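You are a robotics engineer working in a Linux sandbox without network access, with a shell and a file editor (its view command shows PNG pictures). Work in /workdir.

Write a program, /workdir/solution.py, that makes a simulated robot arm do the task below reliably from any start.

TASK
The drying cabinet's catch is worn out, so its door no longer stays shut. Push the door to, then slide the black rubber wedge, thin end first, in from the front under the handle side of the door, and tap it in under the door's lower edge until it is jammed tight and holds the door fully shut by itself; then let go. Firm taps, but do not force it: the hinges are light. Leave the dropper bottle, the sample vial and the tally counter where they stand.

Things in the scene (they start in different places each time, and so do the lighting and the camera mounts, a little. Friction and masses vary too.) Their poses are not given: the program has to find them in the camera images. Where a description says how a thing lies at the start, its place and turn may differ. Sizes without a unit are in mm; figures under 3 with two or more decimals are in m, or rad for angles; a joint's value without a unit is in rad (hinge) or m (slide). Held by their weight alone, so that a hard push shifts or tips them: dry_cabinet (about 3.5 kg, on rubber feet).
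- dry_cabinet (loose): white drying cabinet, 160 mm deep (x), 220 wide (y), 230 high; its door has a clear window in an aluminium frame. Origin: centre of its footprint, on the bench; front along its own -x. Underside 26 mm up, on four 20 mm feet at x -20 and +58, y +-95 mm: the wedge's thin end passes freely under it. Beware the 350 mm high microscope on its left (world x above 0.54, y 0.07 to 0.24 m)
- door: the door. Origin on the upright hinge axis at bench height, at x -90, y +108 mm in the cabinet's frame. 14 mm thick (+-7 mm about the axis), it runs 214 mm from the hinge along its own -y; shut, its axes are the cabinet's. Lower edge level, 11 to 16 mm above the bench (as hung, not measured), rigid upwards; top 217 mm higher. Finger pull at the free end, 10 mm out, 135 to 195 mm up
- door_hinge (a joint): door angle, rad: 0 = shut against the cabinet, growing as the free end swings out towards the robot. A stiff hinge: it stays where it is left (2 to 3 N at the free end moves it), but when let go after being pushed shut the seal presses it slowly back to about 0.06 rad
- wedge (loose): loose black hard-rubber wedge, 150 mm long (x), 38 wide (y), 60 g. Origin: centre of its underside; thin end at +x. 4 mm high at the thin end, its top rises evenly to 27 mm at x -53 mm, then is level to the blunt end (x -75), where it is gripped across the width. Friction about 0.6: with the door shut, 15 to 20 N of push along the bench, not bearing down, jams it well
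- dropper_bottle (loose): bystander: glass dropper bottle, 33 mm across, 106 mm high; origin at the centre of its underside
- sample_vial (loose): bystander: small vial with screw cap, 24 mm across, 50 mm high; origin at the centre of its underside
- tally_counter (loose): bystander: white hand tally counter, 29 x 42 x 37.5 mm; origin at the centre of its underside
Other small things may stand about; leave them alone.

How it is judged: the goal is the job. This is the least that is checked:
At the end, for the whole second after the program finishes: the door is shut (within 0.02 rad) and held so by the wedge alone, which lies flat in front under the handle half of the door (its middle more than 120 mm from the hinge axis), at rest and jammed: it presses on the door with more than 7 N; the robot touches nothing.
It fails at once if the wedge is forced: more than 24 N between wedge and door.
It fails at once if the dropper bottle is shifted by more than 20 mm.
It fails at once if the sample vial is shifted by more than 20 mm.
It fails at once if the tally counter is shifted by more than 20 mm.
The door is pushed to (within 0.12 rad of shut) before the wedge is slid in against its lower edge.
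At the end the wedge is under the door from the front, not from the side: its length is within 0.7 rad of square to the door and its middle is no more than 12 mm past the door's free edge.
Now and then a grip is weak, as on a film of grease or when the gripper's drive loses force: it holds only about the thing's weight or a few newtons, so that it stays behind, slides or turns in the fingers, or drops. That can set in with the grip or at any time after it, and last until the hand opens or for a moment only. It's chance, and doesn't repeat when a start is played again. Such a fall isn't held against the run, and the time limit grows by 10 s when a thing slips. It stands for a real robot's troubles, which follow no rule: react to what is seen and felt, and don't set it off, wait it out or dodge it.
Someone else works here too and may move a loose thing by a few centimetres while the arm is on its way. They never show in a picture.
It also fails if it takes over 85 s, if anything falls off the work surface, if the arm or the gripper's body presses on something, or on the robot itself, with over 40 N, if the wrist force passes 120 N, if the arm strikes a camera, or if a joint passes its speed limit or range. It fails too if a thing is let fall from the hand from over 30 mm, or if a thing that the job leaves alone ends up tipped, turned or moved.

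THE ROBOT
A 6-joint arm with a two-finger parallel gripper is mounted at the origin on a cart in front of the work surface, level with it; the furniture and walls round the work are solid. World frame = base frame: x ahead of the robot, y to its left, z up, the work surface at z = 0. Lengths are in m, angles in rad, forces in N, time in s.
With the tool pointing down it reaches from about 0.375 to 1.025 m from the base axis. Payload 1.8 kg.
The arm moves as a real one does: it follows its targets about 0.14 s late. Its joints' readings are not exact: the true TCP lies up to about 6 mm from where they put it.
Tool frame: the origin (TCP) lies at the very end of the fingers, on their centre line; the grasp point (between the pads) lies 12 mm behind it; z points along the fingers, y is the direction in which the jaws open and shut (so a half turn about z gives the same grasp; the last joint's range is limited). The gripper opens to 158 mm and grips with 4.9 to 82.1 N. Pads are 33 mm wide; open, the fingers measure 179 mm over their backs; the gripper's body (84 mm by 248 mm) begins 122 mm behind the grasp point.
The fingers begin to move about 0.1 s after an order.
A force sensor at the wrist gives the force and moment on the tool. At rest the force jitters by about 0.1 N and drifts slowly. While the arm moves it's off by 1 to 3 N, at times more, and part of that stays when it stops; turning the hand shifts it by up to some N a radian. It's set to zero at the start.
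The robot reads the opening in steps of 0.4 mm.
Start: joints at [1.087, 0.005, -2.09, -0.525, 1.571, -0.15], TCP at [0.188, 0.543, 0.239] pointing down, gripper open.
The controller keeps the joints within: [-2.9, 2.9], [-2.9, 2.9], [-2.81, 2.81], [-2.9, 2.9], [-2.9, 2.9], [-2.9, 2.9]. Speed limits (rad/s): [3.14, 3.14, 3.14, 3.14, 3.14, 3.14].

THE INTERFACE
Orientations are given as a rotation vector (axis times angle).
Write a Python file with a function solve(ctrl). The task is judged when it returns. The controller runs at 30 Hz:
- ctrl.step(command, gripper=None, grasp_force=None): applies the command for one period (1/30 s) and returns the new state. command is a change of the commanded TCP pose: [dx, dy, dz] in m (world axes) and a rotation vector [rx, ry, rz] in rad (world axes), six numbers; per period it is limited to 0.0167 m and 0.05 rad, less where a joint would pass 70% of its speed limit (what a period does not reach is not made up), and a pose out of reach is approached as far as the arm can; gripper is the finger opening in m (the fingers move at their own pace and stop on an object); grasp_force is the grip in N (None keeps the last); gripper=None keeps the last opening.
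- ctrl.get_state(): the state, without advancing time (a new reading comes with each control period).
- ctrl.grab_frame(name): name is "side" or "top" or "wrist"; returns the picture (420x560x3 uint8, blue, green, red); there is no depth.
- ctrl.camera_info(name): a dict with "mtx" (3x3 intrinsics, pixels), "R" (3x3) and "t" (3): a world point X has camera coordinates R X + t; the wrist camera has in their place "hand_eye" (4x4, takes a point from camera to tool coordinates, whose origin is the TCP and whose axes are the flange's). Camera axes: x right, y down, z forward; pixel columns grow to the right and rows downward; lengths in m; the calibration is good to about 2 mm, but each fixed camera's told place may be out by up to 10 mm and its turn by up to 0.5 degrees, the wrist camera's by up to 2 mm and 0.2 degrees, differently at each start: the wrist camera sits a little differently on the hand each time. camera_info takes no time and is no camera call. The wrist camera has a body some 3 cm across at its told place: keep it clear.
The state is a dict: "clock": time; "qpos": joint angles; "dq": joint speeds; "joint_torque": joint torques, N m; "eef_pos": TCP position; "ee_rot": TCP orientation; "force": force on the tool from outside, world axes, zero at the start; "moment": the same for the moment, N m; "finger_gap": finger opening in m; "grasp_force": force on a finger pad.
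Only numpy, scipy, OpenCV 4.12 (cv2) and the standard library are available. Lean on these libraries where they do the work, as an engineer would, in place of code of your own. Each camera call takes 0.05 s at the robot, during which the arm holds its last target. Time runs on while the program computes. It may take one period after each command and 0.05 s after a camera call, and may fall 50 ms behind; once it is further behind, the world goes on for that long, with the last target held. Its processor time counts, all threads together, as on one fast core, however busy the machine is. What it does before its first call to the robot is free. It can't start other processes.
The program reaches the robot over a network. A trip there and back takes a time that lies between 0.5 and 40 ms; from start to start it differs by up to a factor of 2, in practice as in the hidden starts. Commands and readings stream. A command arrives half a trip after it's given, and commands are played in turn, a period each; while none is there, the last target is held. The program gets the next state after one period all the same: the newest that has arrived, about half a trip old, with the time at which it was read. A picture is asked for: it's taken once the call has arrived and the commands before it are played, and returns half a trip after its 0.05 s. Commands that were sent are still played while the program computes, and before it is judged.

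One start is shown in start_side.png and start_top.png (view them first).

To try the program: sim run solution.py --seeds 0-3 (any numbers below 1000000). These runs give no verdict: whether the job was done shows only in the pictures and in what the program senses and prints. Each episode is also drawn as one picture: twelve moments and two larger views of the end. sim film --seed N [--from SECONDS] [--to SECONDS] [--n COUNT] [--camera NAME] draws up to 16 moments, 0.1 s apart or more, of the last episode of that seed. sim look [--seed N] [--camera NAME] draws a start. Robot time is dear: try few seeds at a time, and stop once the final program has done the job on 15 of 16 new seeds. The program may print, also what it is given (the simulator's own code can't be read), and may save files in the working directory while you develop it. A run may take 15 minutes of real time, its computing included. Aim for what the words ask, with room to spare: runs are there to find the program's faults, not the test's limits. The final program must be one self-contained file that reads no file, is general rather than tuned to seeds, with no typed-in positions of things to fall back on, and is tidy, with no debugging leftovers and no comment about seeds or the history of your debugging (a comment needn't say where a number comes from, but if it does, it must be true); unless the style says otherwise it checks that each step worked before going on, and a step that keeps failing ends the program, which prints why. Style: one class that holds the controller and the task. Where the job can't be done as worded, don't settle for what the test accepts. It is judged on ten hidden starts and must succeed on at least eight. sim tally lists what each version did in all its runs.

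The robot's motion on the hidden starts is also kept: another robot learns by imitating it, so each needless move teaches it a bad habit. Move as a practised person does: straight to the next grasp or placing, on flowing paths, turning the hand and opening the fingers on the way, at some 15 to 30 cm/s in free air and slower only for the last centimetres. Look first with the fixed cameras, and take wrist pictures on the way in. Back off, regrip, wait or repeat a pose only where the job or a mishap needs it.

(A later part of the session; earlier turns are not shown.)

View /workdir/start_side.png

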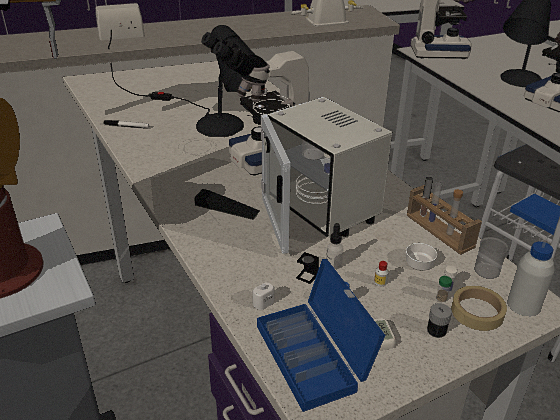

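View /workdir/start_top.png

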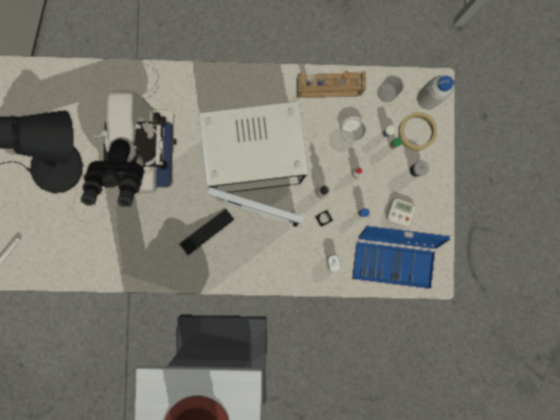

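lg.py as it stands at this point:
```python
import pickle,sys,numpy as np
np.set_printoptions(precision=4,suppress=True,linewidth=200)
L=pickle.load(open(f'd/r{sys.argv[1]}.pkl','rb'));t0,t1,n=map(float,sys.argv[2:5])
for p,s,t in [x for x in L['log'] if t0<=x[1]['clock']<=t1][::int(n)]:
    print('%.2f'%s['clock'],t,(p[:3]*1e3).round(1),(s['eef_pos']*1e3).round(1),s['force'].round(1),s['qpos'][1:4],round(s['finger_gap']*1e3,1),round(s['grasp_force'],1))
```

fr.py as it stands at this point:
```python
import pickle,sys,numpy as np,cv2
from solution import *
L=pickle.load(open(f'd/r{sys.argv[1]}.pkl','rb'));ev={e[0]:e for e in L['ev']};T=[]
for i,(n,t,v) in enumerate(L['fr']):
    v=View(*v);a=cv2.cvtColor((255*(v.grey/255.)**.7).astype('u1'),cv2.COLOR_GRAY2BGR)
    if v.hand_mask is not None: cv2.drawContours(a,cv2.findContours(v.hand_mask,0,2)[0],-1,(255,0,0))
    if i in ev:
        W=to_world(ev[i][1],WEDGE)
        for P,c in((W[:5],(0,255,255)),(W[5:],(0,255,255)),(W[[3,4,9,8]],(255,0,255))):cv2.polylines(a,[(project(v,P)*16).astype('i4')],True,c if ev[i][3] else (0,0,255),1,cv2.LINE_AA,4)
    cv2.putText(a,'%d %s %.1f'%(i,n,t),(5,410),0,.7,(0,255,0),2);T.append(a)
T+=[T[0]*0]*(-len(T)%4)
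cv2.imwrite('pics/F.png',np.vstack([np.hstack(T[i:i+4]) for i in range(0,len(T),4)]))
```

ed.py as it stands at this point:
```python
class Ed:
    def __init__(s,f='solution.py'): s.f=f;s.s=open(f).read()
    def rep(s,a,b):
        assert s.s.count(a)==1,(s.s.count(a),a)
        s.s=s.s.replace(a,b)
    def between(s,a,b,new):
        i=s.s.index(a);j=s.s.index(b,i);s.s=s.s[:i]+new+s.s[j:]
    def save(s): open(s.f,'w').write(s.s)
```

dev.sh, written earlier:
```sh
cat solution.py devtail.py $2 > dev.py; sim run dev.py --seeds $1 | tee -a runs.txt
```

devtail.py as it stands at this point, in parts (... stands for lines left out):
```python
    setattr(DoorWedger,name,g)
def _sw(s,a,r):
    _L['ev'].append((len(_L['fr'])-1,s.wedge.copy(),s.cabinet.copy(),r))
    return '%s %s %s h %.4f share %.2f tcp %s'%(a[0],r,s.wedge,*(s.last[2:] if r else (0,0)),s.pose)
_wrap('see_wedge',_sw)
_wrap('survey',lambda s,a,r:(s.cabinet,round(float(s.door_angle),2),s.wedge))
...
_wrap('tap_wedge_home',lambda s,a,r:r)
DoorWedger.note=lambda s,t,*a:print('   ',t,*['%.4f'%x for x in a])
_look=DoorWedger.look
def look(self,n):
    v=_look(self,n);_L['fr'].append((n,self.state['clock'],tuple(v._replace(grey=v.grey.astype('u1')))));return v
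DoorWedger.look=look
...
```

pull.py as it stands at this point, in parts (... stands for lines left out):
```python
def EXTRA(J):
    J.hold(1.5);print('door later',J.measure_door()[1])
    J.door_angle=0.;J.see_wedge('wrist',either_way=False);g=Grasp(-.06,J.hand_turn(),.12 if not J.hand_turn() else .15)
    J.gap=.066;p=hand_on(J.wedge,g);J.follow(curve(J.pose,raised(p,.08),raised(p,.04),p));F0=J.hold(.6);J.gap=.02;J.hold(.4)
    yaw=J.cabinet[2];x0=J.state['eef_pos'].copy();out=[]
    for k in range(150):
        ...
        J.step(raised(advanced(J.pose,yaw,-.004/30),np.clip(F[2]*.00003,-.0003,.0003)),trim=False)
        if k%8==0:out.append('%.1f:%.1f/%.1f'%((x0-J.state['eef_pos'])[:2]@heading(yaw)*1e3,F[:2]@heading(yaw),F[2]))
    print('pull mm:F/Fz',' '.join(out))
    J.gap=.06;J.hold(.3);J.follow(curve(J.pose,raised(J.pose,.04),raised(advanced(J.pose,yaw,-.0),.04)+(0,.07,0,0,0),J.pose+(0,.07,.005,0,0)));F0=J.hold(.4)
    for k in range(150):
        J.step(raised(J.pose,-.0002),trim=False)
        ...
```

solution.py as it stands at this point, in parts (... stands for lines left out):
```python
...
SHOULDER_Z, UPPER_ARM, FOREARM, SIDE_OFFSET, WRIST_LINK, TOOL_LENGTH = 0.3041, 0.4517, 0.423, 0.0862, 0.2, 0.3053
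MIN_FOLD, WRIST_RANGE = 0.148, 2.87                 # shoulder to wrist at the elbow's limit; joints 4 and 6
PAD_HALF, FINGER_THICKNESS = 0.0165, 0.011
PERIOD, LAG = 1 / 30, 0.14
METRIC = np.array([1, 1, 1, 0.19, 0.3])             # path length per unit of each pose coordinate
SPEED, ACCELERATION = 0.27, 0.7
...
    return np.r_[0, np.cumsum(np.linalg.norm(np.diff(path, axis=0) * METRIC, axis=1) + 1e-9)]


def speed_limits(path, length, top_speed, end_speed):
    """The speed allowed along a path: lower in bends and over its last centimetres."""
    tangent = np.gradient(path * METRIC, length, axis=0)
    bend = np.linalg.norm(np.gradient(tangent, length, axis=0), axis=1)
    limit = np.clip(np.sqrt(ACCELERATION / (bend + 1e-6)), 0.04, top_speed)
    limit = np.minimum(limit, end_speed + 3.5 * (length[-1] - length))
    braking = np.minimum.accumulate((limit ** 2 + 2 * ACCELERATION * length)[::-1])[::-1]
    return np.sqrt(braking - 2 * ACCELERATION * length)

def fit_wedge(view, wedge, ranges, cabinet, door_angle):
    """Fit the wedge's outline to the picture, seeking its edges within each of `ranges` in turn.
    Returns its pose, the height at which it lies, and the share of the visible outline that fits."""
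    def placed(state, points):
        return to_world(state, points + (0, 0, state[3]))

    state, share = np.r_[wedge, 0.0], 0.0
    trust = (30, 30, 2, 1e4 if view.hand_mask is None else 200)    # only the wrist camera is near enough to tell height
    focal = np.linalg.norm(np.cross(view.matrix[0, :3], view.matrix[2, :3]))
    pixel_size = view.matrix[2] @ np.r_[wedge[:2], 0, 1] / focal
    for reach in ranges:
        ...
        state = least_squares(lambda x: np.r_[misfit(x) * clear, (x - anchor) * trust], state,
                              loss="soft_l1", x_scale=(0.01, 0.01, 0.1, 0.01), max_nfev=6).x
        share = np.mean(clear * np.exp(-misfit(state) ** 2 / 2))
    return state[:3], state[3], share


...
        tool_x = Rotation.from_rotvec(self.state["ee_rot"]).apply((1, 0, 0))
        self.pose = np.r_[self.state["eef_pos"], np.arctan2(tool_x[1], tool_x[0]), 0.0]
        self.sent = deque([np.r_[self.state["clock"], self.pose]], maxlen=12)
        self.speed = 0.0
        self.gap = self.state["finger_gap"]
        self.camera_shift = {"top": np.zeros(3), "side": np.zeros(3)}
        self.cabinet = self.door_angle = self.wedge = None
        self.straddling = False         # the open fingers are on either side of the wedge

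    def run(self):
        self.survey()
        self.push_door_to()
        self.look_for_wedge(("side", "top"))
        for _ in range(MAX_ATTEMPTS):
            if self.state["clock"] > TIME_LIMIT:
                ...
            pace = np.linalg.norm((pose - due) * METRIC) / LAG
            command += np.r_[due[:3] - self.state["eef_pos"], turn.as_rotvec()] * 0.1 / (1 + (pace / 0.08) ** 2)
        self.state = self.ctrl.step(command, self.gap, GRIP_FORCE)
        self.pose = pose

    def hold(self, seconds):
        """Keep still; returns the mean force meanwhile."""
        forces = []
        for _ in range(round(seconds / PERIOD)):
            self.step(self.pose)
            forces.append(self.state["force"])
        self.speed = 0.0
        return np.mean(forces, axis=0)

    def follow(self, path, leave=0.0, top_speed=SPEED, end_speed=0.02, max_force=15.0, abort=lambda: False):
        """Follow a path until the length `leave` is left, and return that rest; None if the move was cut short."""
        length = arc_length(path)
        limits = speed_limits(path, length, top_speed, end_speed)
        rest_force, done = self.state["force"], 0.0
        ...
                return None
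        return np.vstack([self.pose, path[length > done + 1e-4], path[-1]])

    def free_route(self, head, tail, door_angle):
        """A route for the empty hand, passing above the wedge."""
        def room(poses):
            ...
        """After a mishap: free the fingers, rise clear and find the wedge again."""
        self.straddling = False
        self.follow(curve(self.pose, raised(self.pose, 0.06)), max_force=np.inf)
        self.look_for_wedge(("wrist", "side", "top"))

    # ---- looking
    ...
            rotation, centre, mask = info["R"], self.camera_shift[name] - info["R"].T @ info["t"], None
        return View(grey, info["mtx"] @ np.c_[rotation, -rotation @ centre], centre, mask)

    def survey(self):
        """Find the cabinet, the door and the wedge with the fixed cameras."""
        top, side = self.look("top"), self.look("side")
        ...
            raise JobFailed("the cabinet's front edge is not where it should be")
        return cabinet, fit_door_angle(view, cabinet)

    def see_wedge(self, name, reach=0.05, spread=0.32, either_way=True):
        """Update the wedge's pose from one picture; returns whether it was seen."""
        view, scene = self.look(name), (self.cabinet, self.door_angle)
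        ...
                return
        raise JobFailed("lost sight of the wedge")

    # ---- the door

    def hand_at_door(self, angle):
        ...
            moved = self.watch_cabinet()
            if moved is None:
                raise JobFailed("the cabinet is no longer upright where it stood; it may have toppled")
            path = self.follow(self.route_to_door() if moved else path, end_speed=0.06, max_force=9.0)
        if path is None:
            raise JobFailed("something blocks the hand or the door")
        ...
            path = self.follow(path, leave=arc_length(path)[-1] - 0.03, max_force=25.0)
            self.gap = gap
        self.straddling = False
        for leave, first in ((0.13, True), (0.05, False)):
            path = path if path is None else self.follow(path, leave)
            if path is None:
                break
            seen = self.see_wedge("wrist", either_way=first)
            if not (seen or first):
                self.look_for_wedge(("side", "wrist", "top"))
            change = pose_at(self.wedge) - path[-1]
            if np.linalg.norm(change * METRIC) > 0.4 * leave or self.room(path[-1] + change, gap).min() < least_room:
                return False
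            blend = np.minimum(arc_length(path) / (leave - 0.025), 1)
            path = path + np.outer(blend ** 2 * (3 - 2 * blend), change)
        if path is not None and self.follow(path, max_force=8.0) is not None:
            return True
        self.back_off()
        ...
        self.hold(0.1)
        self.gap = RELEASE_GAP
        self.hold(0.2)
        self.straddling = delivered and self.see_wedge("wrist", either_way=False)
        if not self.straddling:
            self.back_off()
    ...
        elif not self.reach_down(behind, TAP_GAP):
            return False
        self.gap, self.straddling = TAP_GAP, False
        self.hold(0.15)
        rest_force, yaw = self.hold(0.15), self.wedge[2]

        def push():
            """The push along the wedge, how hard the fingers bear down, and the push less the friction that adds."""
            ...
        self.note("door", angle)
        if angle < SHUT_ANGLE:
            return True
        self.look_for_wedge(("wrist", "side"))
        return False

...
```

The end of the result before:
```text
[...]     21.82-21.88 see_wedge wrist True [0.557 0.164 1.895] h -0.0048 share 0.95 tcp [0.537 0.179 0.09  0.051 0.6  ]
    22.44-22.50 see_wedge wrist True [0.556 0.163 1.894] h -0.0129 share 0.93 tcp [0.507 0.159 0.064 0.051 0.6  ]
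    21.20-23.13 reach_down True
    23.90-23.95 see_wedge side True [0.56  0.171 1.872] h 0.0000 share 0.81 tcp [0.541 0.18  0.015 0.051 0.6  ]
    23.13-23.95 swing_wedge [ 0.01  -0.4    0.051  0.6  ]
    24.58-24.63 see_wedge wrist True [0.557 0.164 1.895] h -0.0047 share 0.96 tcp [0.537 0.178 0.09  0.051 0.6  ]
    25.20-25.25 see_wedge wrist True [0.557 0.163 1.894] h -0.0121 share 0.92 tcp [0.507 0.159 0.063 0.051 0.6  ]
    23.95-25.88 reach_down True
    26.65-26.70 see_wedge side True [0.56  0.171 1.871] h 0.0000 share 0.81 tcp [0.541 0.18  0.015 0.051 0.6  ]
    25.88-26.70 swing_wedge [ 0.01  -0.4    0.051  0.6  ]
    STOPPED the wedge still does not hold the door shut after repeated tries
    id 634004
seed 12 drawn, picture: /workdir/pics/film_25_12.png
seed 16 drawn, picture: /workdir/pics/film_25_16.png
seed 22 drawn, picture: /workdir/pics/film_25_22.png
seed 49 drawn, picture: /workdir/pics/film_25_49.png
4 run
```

```bash
cd /workdir; python3 lg.py 128980 2.7 4 2; python3 lg.py 569575 6.2 6.7 1; python3 lg.py 569575 9.9 10.7 2; python3 fr.py 569575; cp pics/F.png pics/F1.png; python3 fr.py 292287; cp pics/F.png pics/F2.png; python3 fr.py 634004; python3 -c "
import cv2;a=cv2.imread('pics/F.png');cv2.imwrite('pics/F.png',a[420:420*4]);a=cv2.imread('pics/F1.png');cv2.imwrite('pics/F1.png',a[420:420*3])"
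```

View /workdir/pics/F1.png

View /workdir/pics/F2.png

View /workdir/pics/F.png

```text
2.71 None [377.8 -16.  208.5] [367.9  16.1 215.1] [-1.   1.4 -0.3] [-0.6961 -2.698  -0.6292] 0.4 0.0
2.77 None [384.2 -31.8 207.9] [373.4   0.4 213.5] [-1.9  2.3 -1.3] [-0.6709 -2.6979 -0.6569] 0.4 0.0
2.84 None [390.8 -47.5 207.3] [378.2 -15.  210.8] [-4.1  2.5 -3. ] [-0.6417 -2.6979 -0.6863] 0.4 0.0
2.91 None [397.7 -63.2 206.7] [383.5 -30.2 208.7] [ 1.   2.5 -1.3] [-0.609  -2.6951 -0.7171] 0.4 0.0
2.98 None [405.2 -78.8 206.2] [390.4 -46.  208.5] [-3.3  1.7  0.5] [-0.5732 -2.6881 -0.7506] 0.4 0.0
3.04 None [413.3 -94.2 205.7] [397.6 -61.8 208.3] [-3.9  1.6 -1.4] [-0.5342 -2.6788 -0.7848] 0.4 0.0
3.11 None [ 422.5 -109.3  205.4] [405.1 -77.3 207.9] [-2.8  2.4 -0.4] [-0.492  -2.6672 -0.8186] 0.4 0.0
3.17 None [ 433.5 -123.2  205.1] [413.4 -92.5 207.5] [-3.8 -0.1  0.3] [-0.4468 -2.6522 -0.8515] 0.4 0.0
3.24 None [ 444.5 -133.9  205. ] [ 422.9 -107.3  207.3] [-4.9  0.2  0.4] [-0.3984 -2.6326 -0.8821] 0.4 0.0
3.31 None [ 454.1 -141.4  205. ] [ 433.5 -120.6  207.2] [-2.6  0.9 -0.9] [-0.3494 -2.6091 -0.9083] 0.4 0.0
3.38 None [ 461.9 -146.9  205. ] [ 443.9 -131.   207.1] [-10.4   3.1   7.4] [-0.3056 -2.5853 -0.9281] 0.4 5.7
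6.22 reach_down [ 508.1 -132.5   75.7] [ 512.9 -138.   108. ] [0.5 2.1 1.6] [ 0.2022 -2.5489 -1.4211] 0.4 0.0
6.26 reach_down [ 507.7 -132.1   67.5] [ 514.  -138.1  102.1] [0.2 1.1 3.3] [ 0.2282 -2.5515 -1.4535] 0.4 0.0
6.29 reach_down [ 507.4 -132.    60.2] [ 514.  -137.4   94.5] [-0.6  1.4  2.5] [ 0.2571 -2.5553 -1.4872] 0.4 0.0
6.33 reach_down [ 507.3 -131.9   53.7] [ 513.1 -136.3   85.6] [ 0.2  0.1 -0.9] [ 0.288  -2.5595 -1.5201] 0.4 0.0
6.46 reach_down [ 507.2 -131.8   47.9] [ 507.3 -133.9   55.8] [-0.2 -0.  -5.1] [ 0.3869 -2.569  -1.6132] 0.4 0.0
6.49 reach_down [ 507.2 -131.8   42.9] [ 507.5 -133.6   53.9] [-0.6  0.6 -2.8] [ 0.3961 -2.5697 -1.6247] 0.4 0.0
6.53 reach_down [ 507.2 -131.8   38.4] [ 509.7 -133.8   53.4] [-0.   1.4  1.2] [ 0.4059 -2.5688 -1.6407] 0.4 0.0
6.56 reach_down [ 507.2 -131.7   34.4] [ 511.5 -134.4   51.6] [1.5 1.  2.4] [ 0.4197 -2.5674 -1.659 ] 0.4 0.0
6.59 back_off [ 507.2 -131.7   35.2] [ 511.3 -134.8   47.6] [1.3 0.  0.6] [ 0.4364 -2.5677 -1.6764] 0.4 0.0
6.62 back_off [ 507.2 -131.7   36.7] [ 509.6 -134.2   42.2] [ 0.3 -0.  -0.5] [ 0.4534 -2.5689 -1.6904] 0.4 0.0
6.66 back_off [ 507.2 -131.7   39.1] [ 508.  -133.2   37.2] [-0.3  0.8 -3.3] [ 0.4669 -2.5693 -1.6983] 0.4 0.0
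6.69 back_off [ 507.2 -131.7   42.2] [ 507.2 -133.    34.7] [-0.2  0.9 -2.9] [ 0.4736 -2.5693 -1.7022] 0.4 0.0
9.91 reach_down [ 507.1 -131.7   55.4] [ 512.7 -135.2   88.2] [ 0.6 -0.6  2.3] [ 0.279  -2.5616 -1.516 ] 0.4 0.0
10.07 reach_down [ 507.1 -131.7   44.2] [ 508.3 -133.4   58.7] [-1.1  0.8 -2.5] [ 0.3772 -2.5677 -1.604 ] 0.4 0.0
10.14 reach_down [ 507.1 -131.7   35.4] [ 512.3 -134.5   56.3] [2.5 1.3 3.2] [ 0.4016 -2.5654 -1.639 ] 0.4 0.0
10.21 reach_down [ 507.1 -131.7   28.6] [ 510.4 -135.1   46.1] [-1.  -0.9 -1.3] [ 0.4379 -2.5668 -1.6731] 0.4 0.0
10.28 reach_down [ 507.1 -131.7   23.3] [ 509.7 -133.4   36.5] [ 1.7  2.  -1.9] [ 0.4725 -2.5663 -1.7033] 0.4 0.0
10.34 reach_down [ 507.1 -131.7   19.1] [ 508.9 -134.2   29.3] [ 1.1 -0.4 -0.5] [ 0.5012 -2.5657 -1.7311] 0.4 0.0
10.41 reach_down [ 507.1 -131.7   15.9] [ 507.9 -132.6   22.8] [ 0.   2.6 -0.4] [ 0.5247 -2.5661 -1.7523] 0.4 0.0
10.47 reach_down [ 507.1 -131.7   13.3] [ 507.4 -133.2   18.2] [ 0.6 -0.  -0.4] [ 0.5434 -2.5654 -1.7708] 0.4 0.0
10.54 reach_down [ 507.1 -131.7   11.4] [ 507.3 -132.4   14.8] [0.5 1.6 0. ] [ 0.5585 -2.5655 -1.7869] 0.4 0.0
10.61 reach_down [ 507.1 -131.7   10.1] [ 506.9 -132.7   11.9] [ 0.   0.4 -0.4] [ 0.5705 -2.5652 -1.7991] 0.4 0.0
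10.68 swing_wedge [ 505.7 -135.2   10.1] [ 506.6 -132.3    9.7] [ 0.6  0.9 -0.2] [ 0.5793 -2.5652 -1.8077] 0.4 0.0
```

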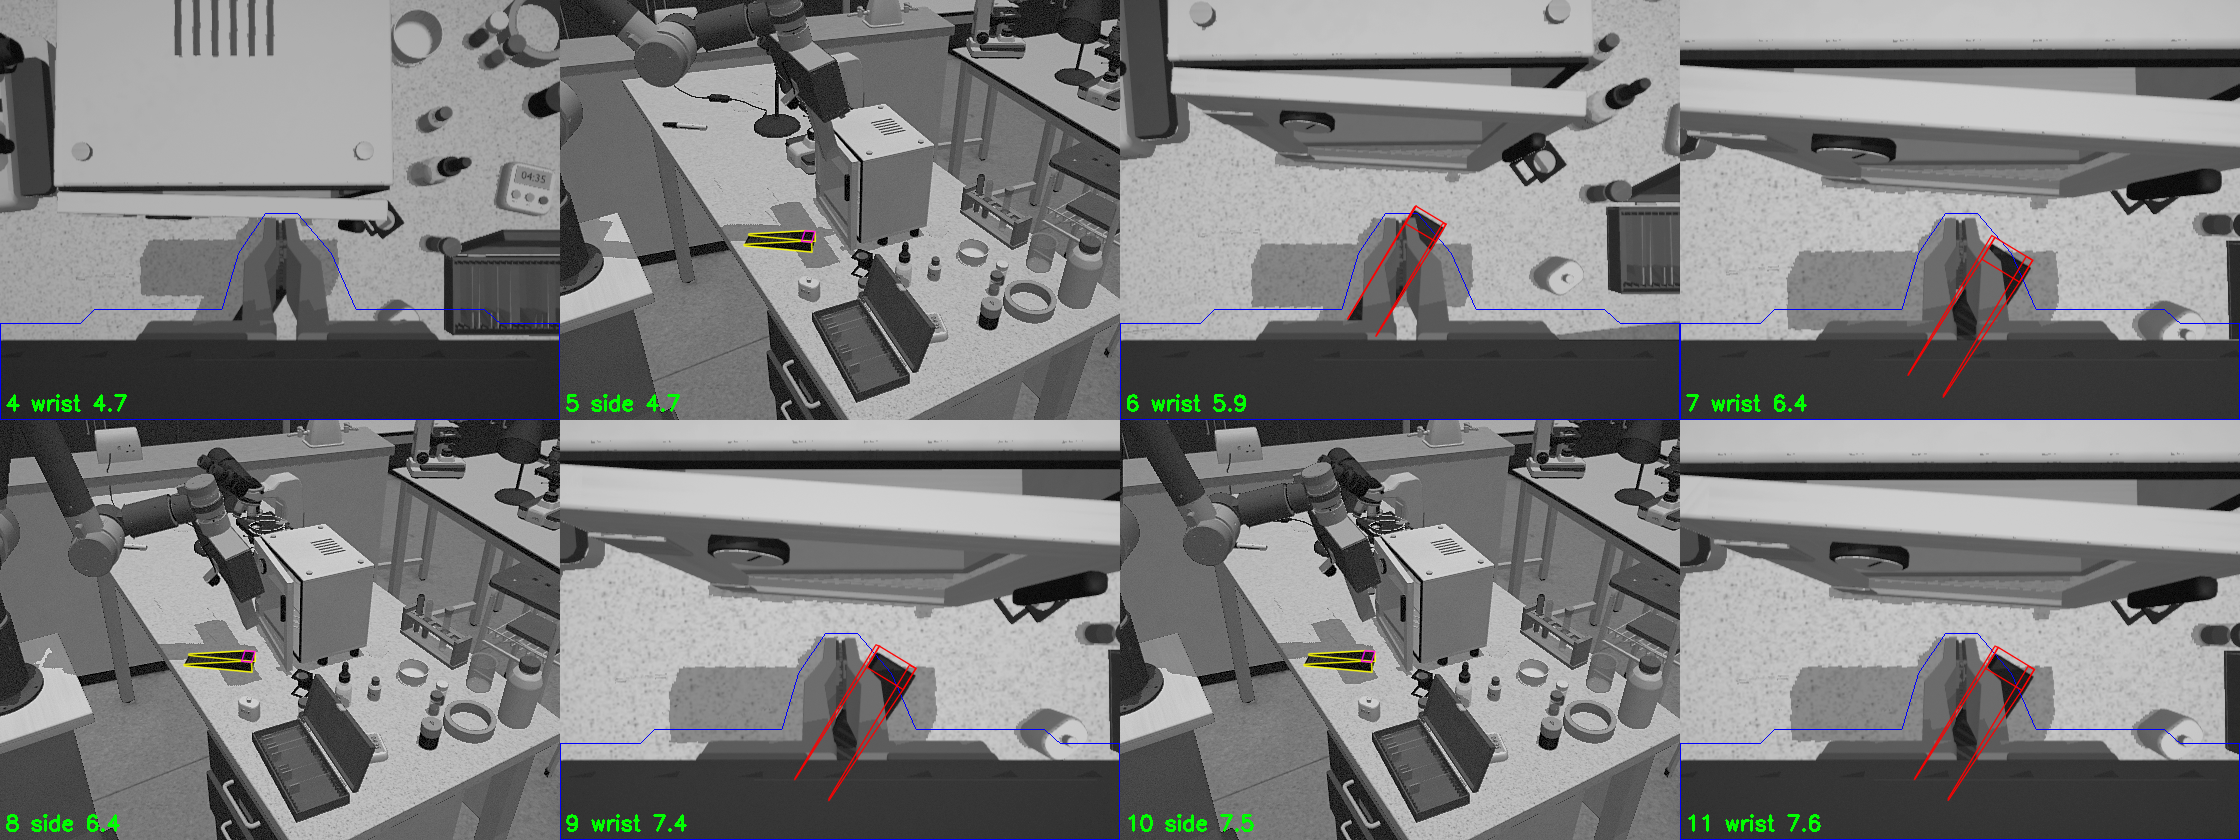

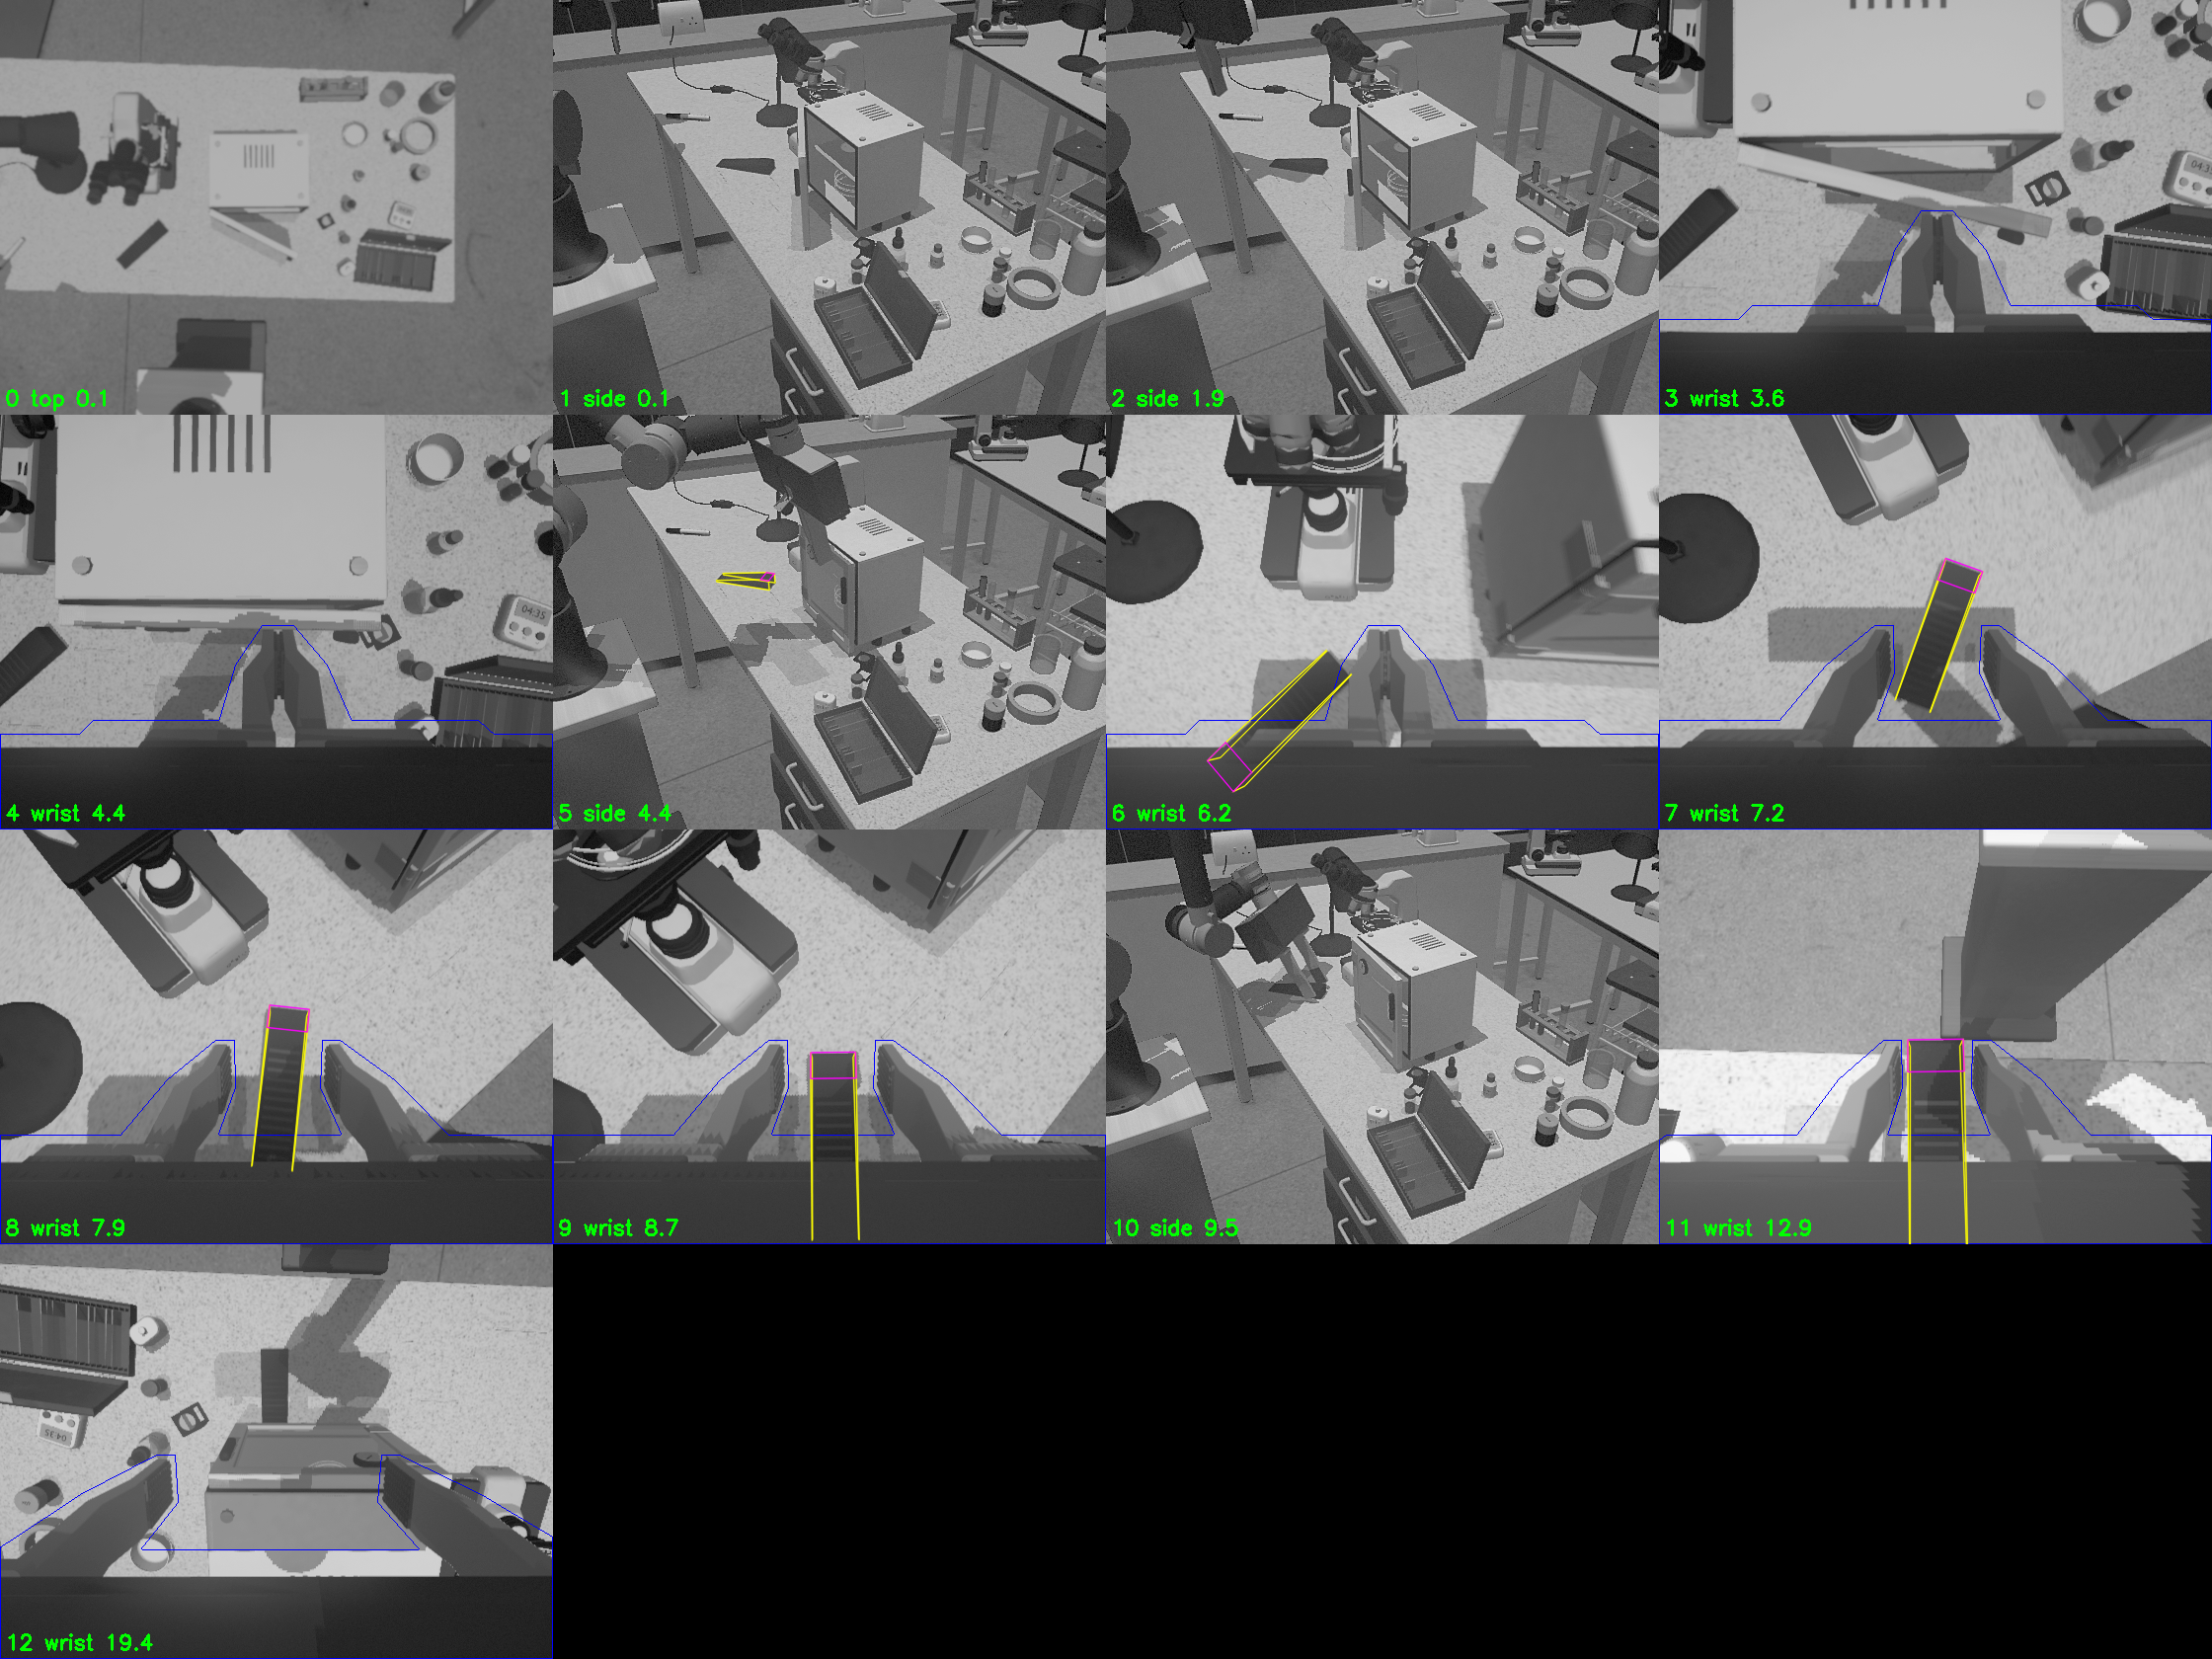

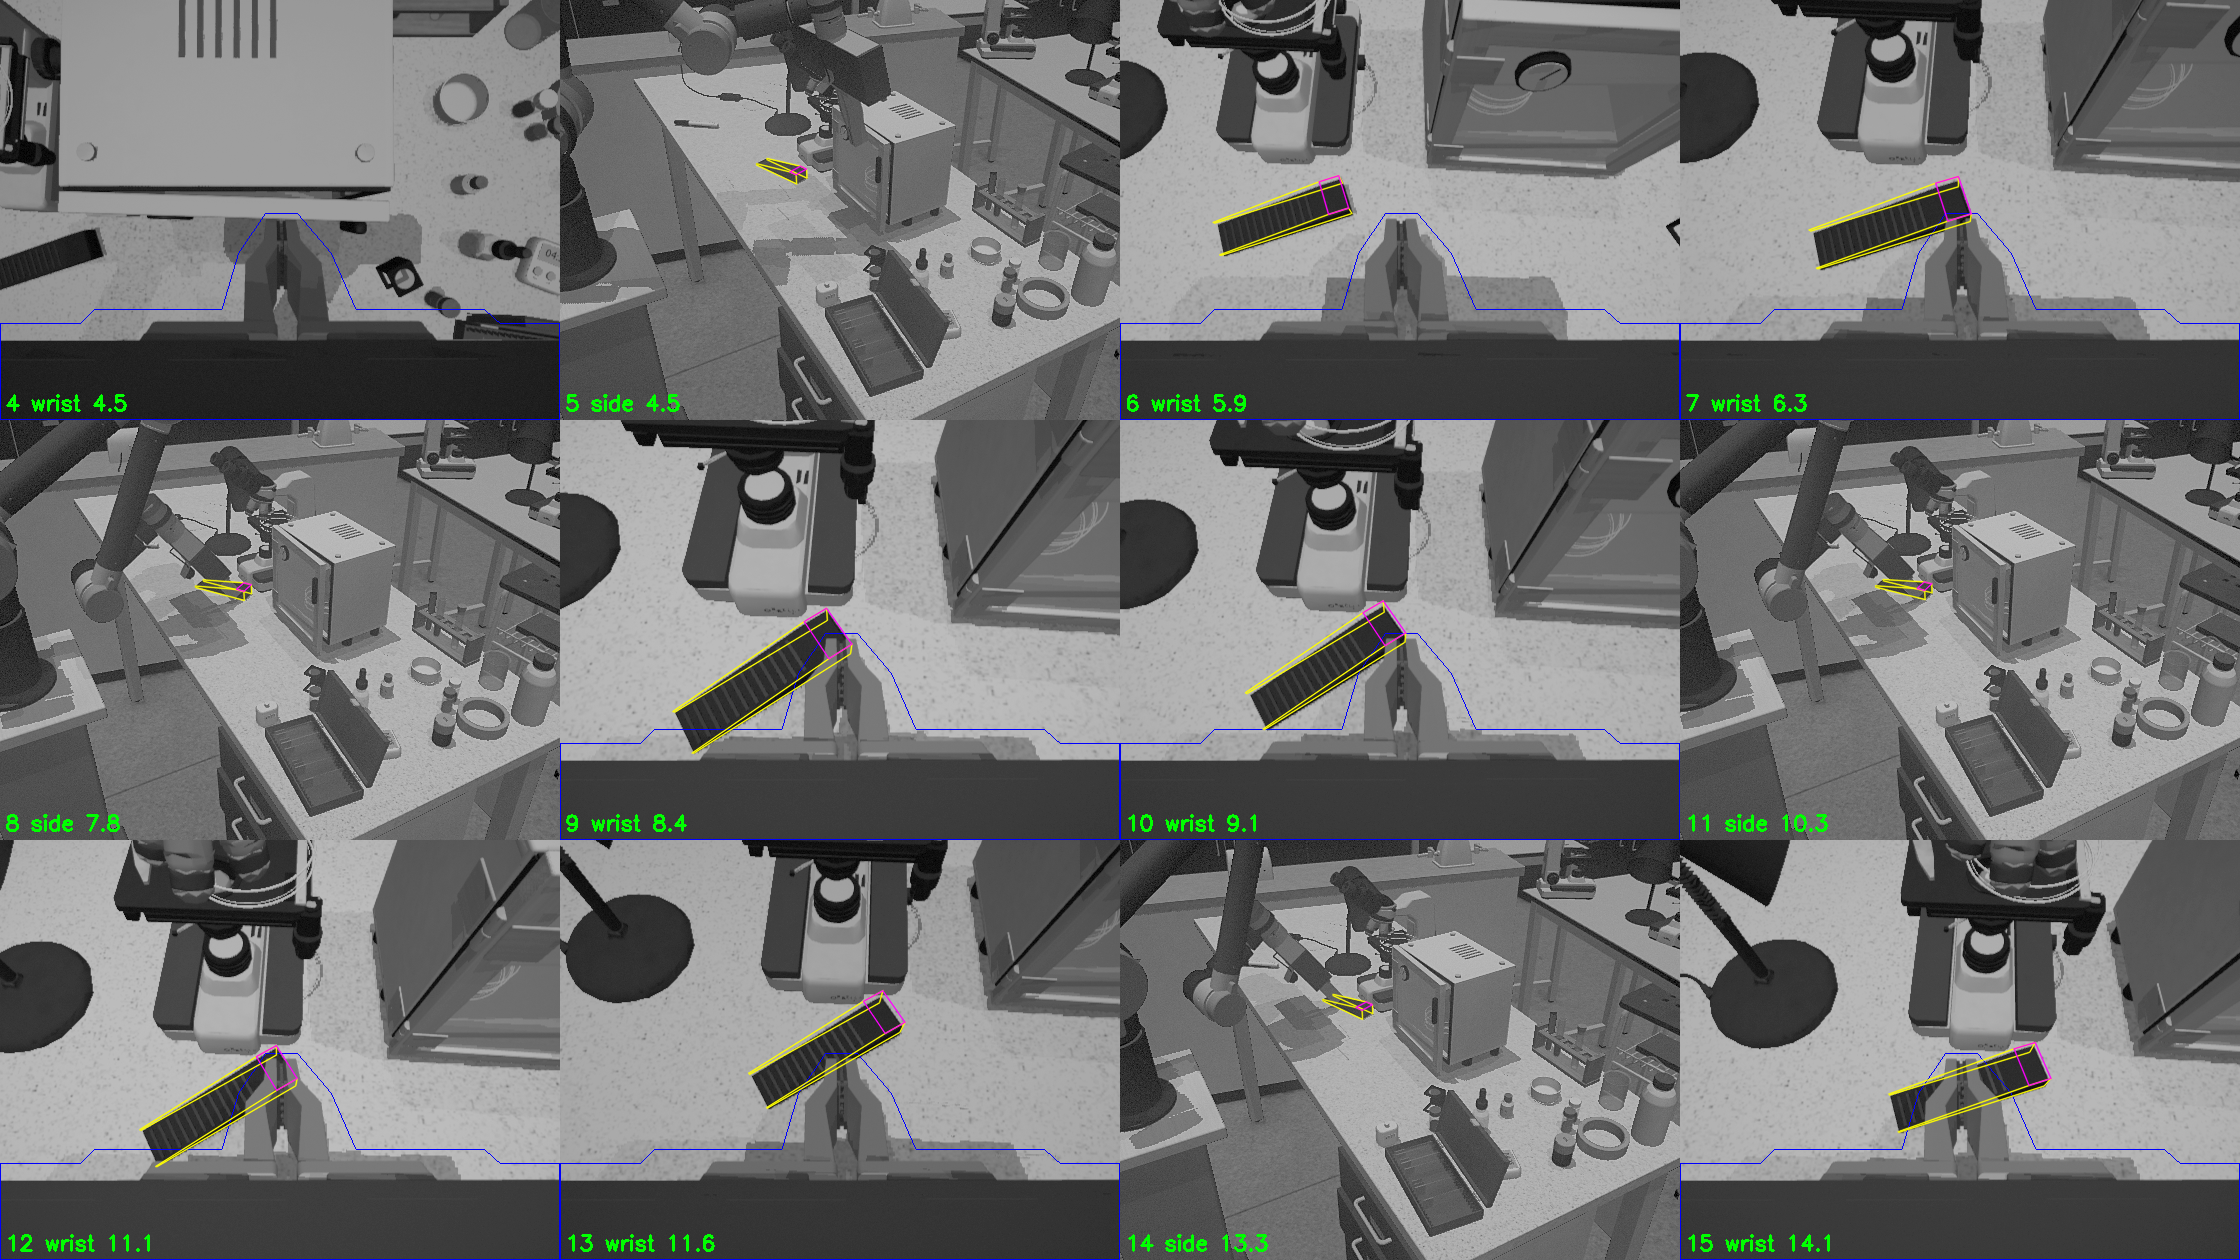

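```bash
cd /workdir; python3 - <<'E'
from ed import *
e=Ed()
# speed profile with a slow final stretch
e.rep("def speed_limits(path, length, top_speed, end_speed):","def speed_limits(path, length, top_speed, end_speed, end_length):")
e.rep("lower in bends and over its last centimetres.","lower in bends, and down to `end_speed` for the last `end_length`.")
e.rep("end_speed + 3.5 * (length[-1] - length))","end_speed + 2.8 * np.maximum(length[-1] - end_length - length, 0))")
e.between("    def follow(","    def free_route",'''    def follow(self, path, leave=0.0, top_speed=SPEED, end_speed=0.02, end_length=0.0, max_force=14.0,
               abort=lambda: False):
        """Follow a path until the length `leave` is left, and return that rest; None if the move was cut short."""
        length = arc_length(path)
        limits = speed_limits(path, length, top_speed, end_speed, end_length)
        rest_force, done = np.mean(self.forces, axis=0), 0.0
        while done < length[-1] - leave:
            self.speed = min(self.speed + ACCELERATION * PERIOD, np.interp(done, length, limits))
            done += self.speed * PERIOD
            self.step(np.array([np.interp(done, length, values) for values in path.T]))
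            if np.linalg.norm(np.mean(list(self.forces)[-3:], axis=0) - rest_force) > max_force or abort():
                self.speed = 0.0
                return None
        return np.vstack([self.pose, path[length > done + 1e-4], path[-1]])

''')
e.rep("        self.speed = 0.0\n        self.gap = self.state","        self.forces = deque([self.state[\"force\"]], maxlen=15)\n        self.speed = 0.0\n        self.gap = self.state")
e.rep("        self.pose = pose\n","        self.pose = pose\n        self.forces.append(self.state[\"force\"])\n")
e.between('        """Keep still;',"    def follow",'''        for _ in range(round(seconds / PERIOD)):
            self.step(self.pose)
        self.speed = 0.0

    def force(self, samples):
        """The mean of the last few force readings."""
        return np.mean(list(self.forces)[-samples:], axis=0)

''')
e.rep("np.mean(self.forces, axis=0), 0.0","self.force(15), 0.0")
e.rep("np.mean(list(self.forces)[-3:], axis=0) - rest_force","self.force(3) - rest_force")
e.rep("""        self.hold(0.15)
        rest_force, yaw = self.hold(0.15), self.wedge[2]""","""        self.hold(0.3)
        rest_force, yaw = self.force(4), self.wedge[2]""")
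e.rep("path = self.follow(self.route_to_door() if moved else path, end_speed=0.06, max_force=9.0)",
"""pushing = PUSH_RADIUS * (max(self.door_angle - 0.22, 0) + 0.16)
            path = self.follow(self.route_to_door() if moved else path, end_speed=0.065, end_length=pushing)""")
# wedge fit: report coverage, put the pose back on the bench
e.rep("Returns its pose, the height at which it lies, and the share of the visible outline that fits.","Returns its pose, the share of its outline that is visible, and the share of that which fits.")
e.rep("    return state[:3], state[3], share","""    slide = state[3] / (state[3] - view.centre[2])
    return np.r_[state[:2] + slide * (view.centre[:2] - state[:2]), wrap(state[2])], seen.mean(), share""")
e.rep("""    trust = (30, 30, 2, 1e4 if view.hand_mask is None else 200)    # only the wrist camera is near enough to tell height
""","""    # From close by, the height is left loose to take up errors of scale.
    trust = (30, 30, 2, 1e4 if view.hand_mask is None else 200)
""")
e.between("    def look(self","    def survey",'''    def view(self, name, grey, before):
        """A picture with its geometry; the wrist camera's was taken soon after the state `before`."""
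        info = self.ctrl.camera_info(name)
        if name == "wrist":
            turn = Rotation.from_rotvec([before["ee_rot"], self.state["ee_rot"]]).mean((0.7, 0.3)).as_matrix()
            centre = 0.7 * before["eef_pos"] + 0.3 * self.state["eef_pos"] + turn @ info["hand_eye"][:3, 3]
            rotation = (turn @ info["hand_eye"][:3, :3]).T
            mask = hand_mask(info, self.state["finger_gap"], grey.shape)
        else:
            rotation, centre, mask = info["R"], self.camera_shift[name] - info["R"].T @ info["t"], None
        return View(grey, info["mtx"] @ np.c_[rotation, -rotation @ centre], centre, mask)

    def look(self, name):
        before = self.state
        grey = cv2.cvtColor(self.ctrl.grab_frame(name), cv2.COLOR_BGR2GRAY).astype(np.float32)
        self.state = self.ctrl.get_state()
        return self.view(name, grey, before)

    def cameras_for_wedge(self):
        """The cameras in the order of how well they should see the wedge now."""
        outline = to_world(self.wedge, np.c_[WEDGE_FOOTPRINT, np.full(len(WEDGE_FOOTPRINT), 0.01)])
        seen = visible(self.view("wrist", np.zeros(PICTURE_SIZE), self.state), outline, self.cabinet, self.door_angle)
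        return ("wrist", "side", "top") if seen.mean() > 0.45 else ("side", "wrist", "top")

''')
e.rep("PERIOD, LAG = 1 / 30, 0.14","PERIOD, LAG, PICTURE_SIZE = 1 / 30, 0.14, (420, 560)")
e.between("    def see_wedge(","    # ---- the door",'''    def see_wedge(self, name, reach=0.05, spread=0.32):
        """Update the wedge's pose from one picture; returns whether it was seen."""
        view, scene, ranges = self.look(name), (self.cabinet, self.door_angle), (0.012, 0.005, 0.003)
        wedge, shown, share = fit_wedge(view, self.wedge, ranges, *scene)
        if share < 0.8:
            yaws = self.wedge[2] + np.arange(-spread, spread + 0.01, 0.16)
            other = fit_wedge(view, find_wedge(view, self.wedge, reach, yaws, *scene)[0], ranges, *scene)
            if other[2] > share:
                wedge, shown, share = other
        if shown > 0.7 and name != "top" and (share < 0.9 or not self.ends_told_apart):
            other = fit_wedge(view, wedge + (0, 0, np.pi), ranges, *scene)
            if other[2] > share + 0.1 * self.ends_told_apart:
                wedge, shown, share = other
            self.ends_told_apart = self.ends_told_apart or (share > 0.8 and shown > 0.9)
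        if share < 0.55:
            return False
        self.wedge = wedge
        self.last = (view, wedge, shown, share)
        return True

    def look_for_wedge(self, cameras=None):
        """Find the wedge near where it was, or failing that further afield."""
        for reach, spread in ((0.05, 0.32), (0.2, 1.6)):
            if any(self.see_wedge(name, reach, spread) for name in cameras or self.cameras_for_wedge()):
                return
        raise JobFailed("lost sight of the wedge")

''')
e.rep("        self.straddling = False         #","        self.ends_told_apart = False    # a clear picture has shown which end of the wedge is the thin one\n        self.straddling = False         #")
e.rep('self.look_for_wedge(("wrist", "side", "top"))','self.look_for_wedge()')
e.rep("""            seen = self.see_wedge("wrist", either_way=first)
            if not (seen or first):
                self.look_for_wedge(("side", "wrist", "top"))
""","            self.look_for_wedge()\n")
e.rep("for leave, first in ((0.13, True), (0.05, False)):","for leave in (0.13, 0.045):")
e.rep('self.see_wedge("wrist", either_way=False)','self.see_wedge("wrist")')
e.rep('self.look_for_wedge(("wrist", "side"))','self.look_for_wedge()')
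e.rep('self.look_for_wedge(("side", "top"))','self.look_for_wedge()')
e.rep("self.follow(path, max_force=8.0)","self.follow(path, max_force=9.0)")
e.save()
E
sed -i 's/h %.4f share/shown %.2f share/' devtail.py
sed -i 's/,either_way=False//; s/F0=J.hold(.6)/J.hold(.6);F0=J.force(8)/; s/F0=J.hold(.4)/J.hold(.4);F0=J.force(6)/' pull.py
cat > dragtest.py <<'E'
def run(J):
    J.survey();J.push_door_to();J.look_for_wedge()
    tilt=.5
    f=lambda w:np.r_[to_world(w,(-.03,0))+PAD_HALF*np.cos(tilt)*heading(J.cabinet[2]),.023+.008+PAD_HALF*np.sin(tilt),J.cabinet[2],tilt]
    while not J.reach_down(f,0.):pass
    J.hold(.2);F0=J.force(4)
    while J.force(1)[2]-F0[2]<2:J.step(raised(J.pose,-.0004),trim=False)
    for k in range(60):
        F=J.force(1)-F0
        J.step(raised(advanced(J.pose,J.cabinet[2],-.04/30*(k>5)),np.clip((F[2]-6)*.00004,-.0004,.0004)),trim=False)
        if k%3==0:print(J.state['eef_pos']*1e3,F)
    J.back_off()
DoorWedger.run=run
E
sh dev.sh 22 dragtest.py | cut -c1-170
```

```text
seed 22: ran (13.38 s, 0.05 s of it while the program computed)
  peaks (forces smoothed over 0.04 s; joint_speed as a share of its limit): {'wrist_N': 9.1, 'joint_speed': 0.5}
  printed:
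     0.00- 0.10 survey (array([ 0.703, -0.112,  0.048]), 0.39, array([0.533, 0.149, 2.042]))
     1.88- 1.94 watch_cabinet False
     4.28- 4.33 measure_door (array([ 0.701, -0.107,  0.05 ]), np.float64(0.22399999999999984))
     5.16- 5.21 measure_door (array([ 0.701, -0.107,  0.05 ]), np.float64(0.033999999999999954))
     5.21- 5.26 see_wedge wrist True [0.529 0.149 1.935] shown 0.81 share 0.99 tcp [ 0.586 -0.154  0.205  0.05   0.25 ]
     6.66- 6.71 see_wedge wrist True [0.528 0.152 1.934] shown 0.83 share 0.94 tcp [0.523 0.085 0.136 0.046 0.553]
     7.11- 7.16 see_wedge side True [0.53  0.156 1.927] shown 1.00 share 0.98 tcp [0.553 0.124 0.079 0.05  0.501]
     5.26- 7.83 reach_down True
    [554.339 128.802  26.173] [-0.906 -0.287  2.601]
    [554.473 128.746  25.84 ] [-3.439 -0.179  6.677]
    [554.497 128.712  25.75 ] [-4.808  0.024  8.314]
    [554.796 128.701  25.989] [-2.516  0.028  5.829]
    [553.817 128.464  26.449] [1.856 0.561 1.673]
    [549.348 127.914  26.278] [ 2.15  -0.212  2.707]
    [544.981 127.43   26.112] [ 2.45  -0.415  5.132]
    [540.835 127.024  26.01 ] [ 3.251 -0.649  6.892]
    [536.935 126.699  26.009] [ 3.911 -0.087  6.16 ]
    [532.984 126.381  26.033] [ 4.134 -0.327  6.693]
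    [529.041 126.057  26.057] [4.517 0.361 6.601]
    [525.095 125.728  26.076] [3.987 1.101 5.986]
    [521.175 125.41   26.095] [ 3.235 -0.728  6.526]
    [517.265 125.074  26.116] [3.379 0.259 5.631]
    [513.392 124.755  26.134] [3.439 0.018 6.312]
    [509.515 124.431  26.155] [ 3.229 -0.24   5.997]
    [505.619 124.105  26.17 ] [ 3.684 -0.241  6.493]
    [501.736 123.776  26.199] [ 3.518 -0.051  6.547]
    [497.815 123.454  26.228] [ 3.199 -0.234  5.69 ]
    [493.908 123.131  26.25 ] [3.257 0.465 5.863]
    12.03-12.08 see_wedge wrist True [0.471 0.144 1.555] shown 0.51 share 0.92 tcp [0.483 0.125 0.085 0.05  0.5  ]
    11.12-12.08 back_off 
    DONE 12.0833
    id 634004
seed 22 drawn, picture: /workdir/pics/film_26_22.png
1 run
```

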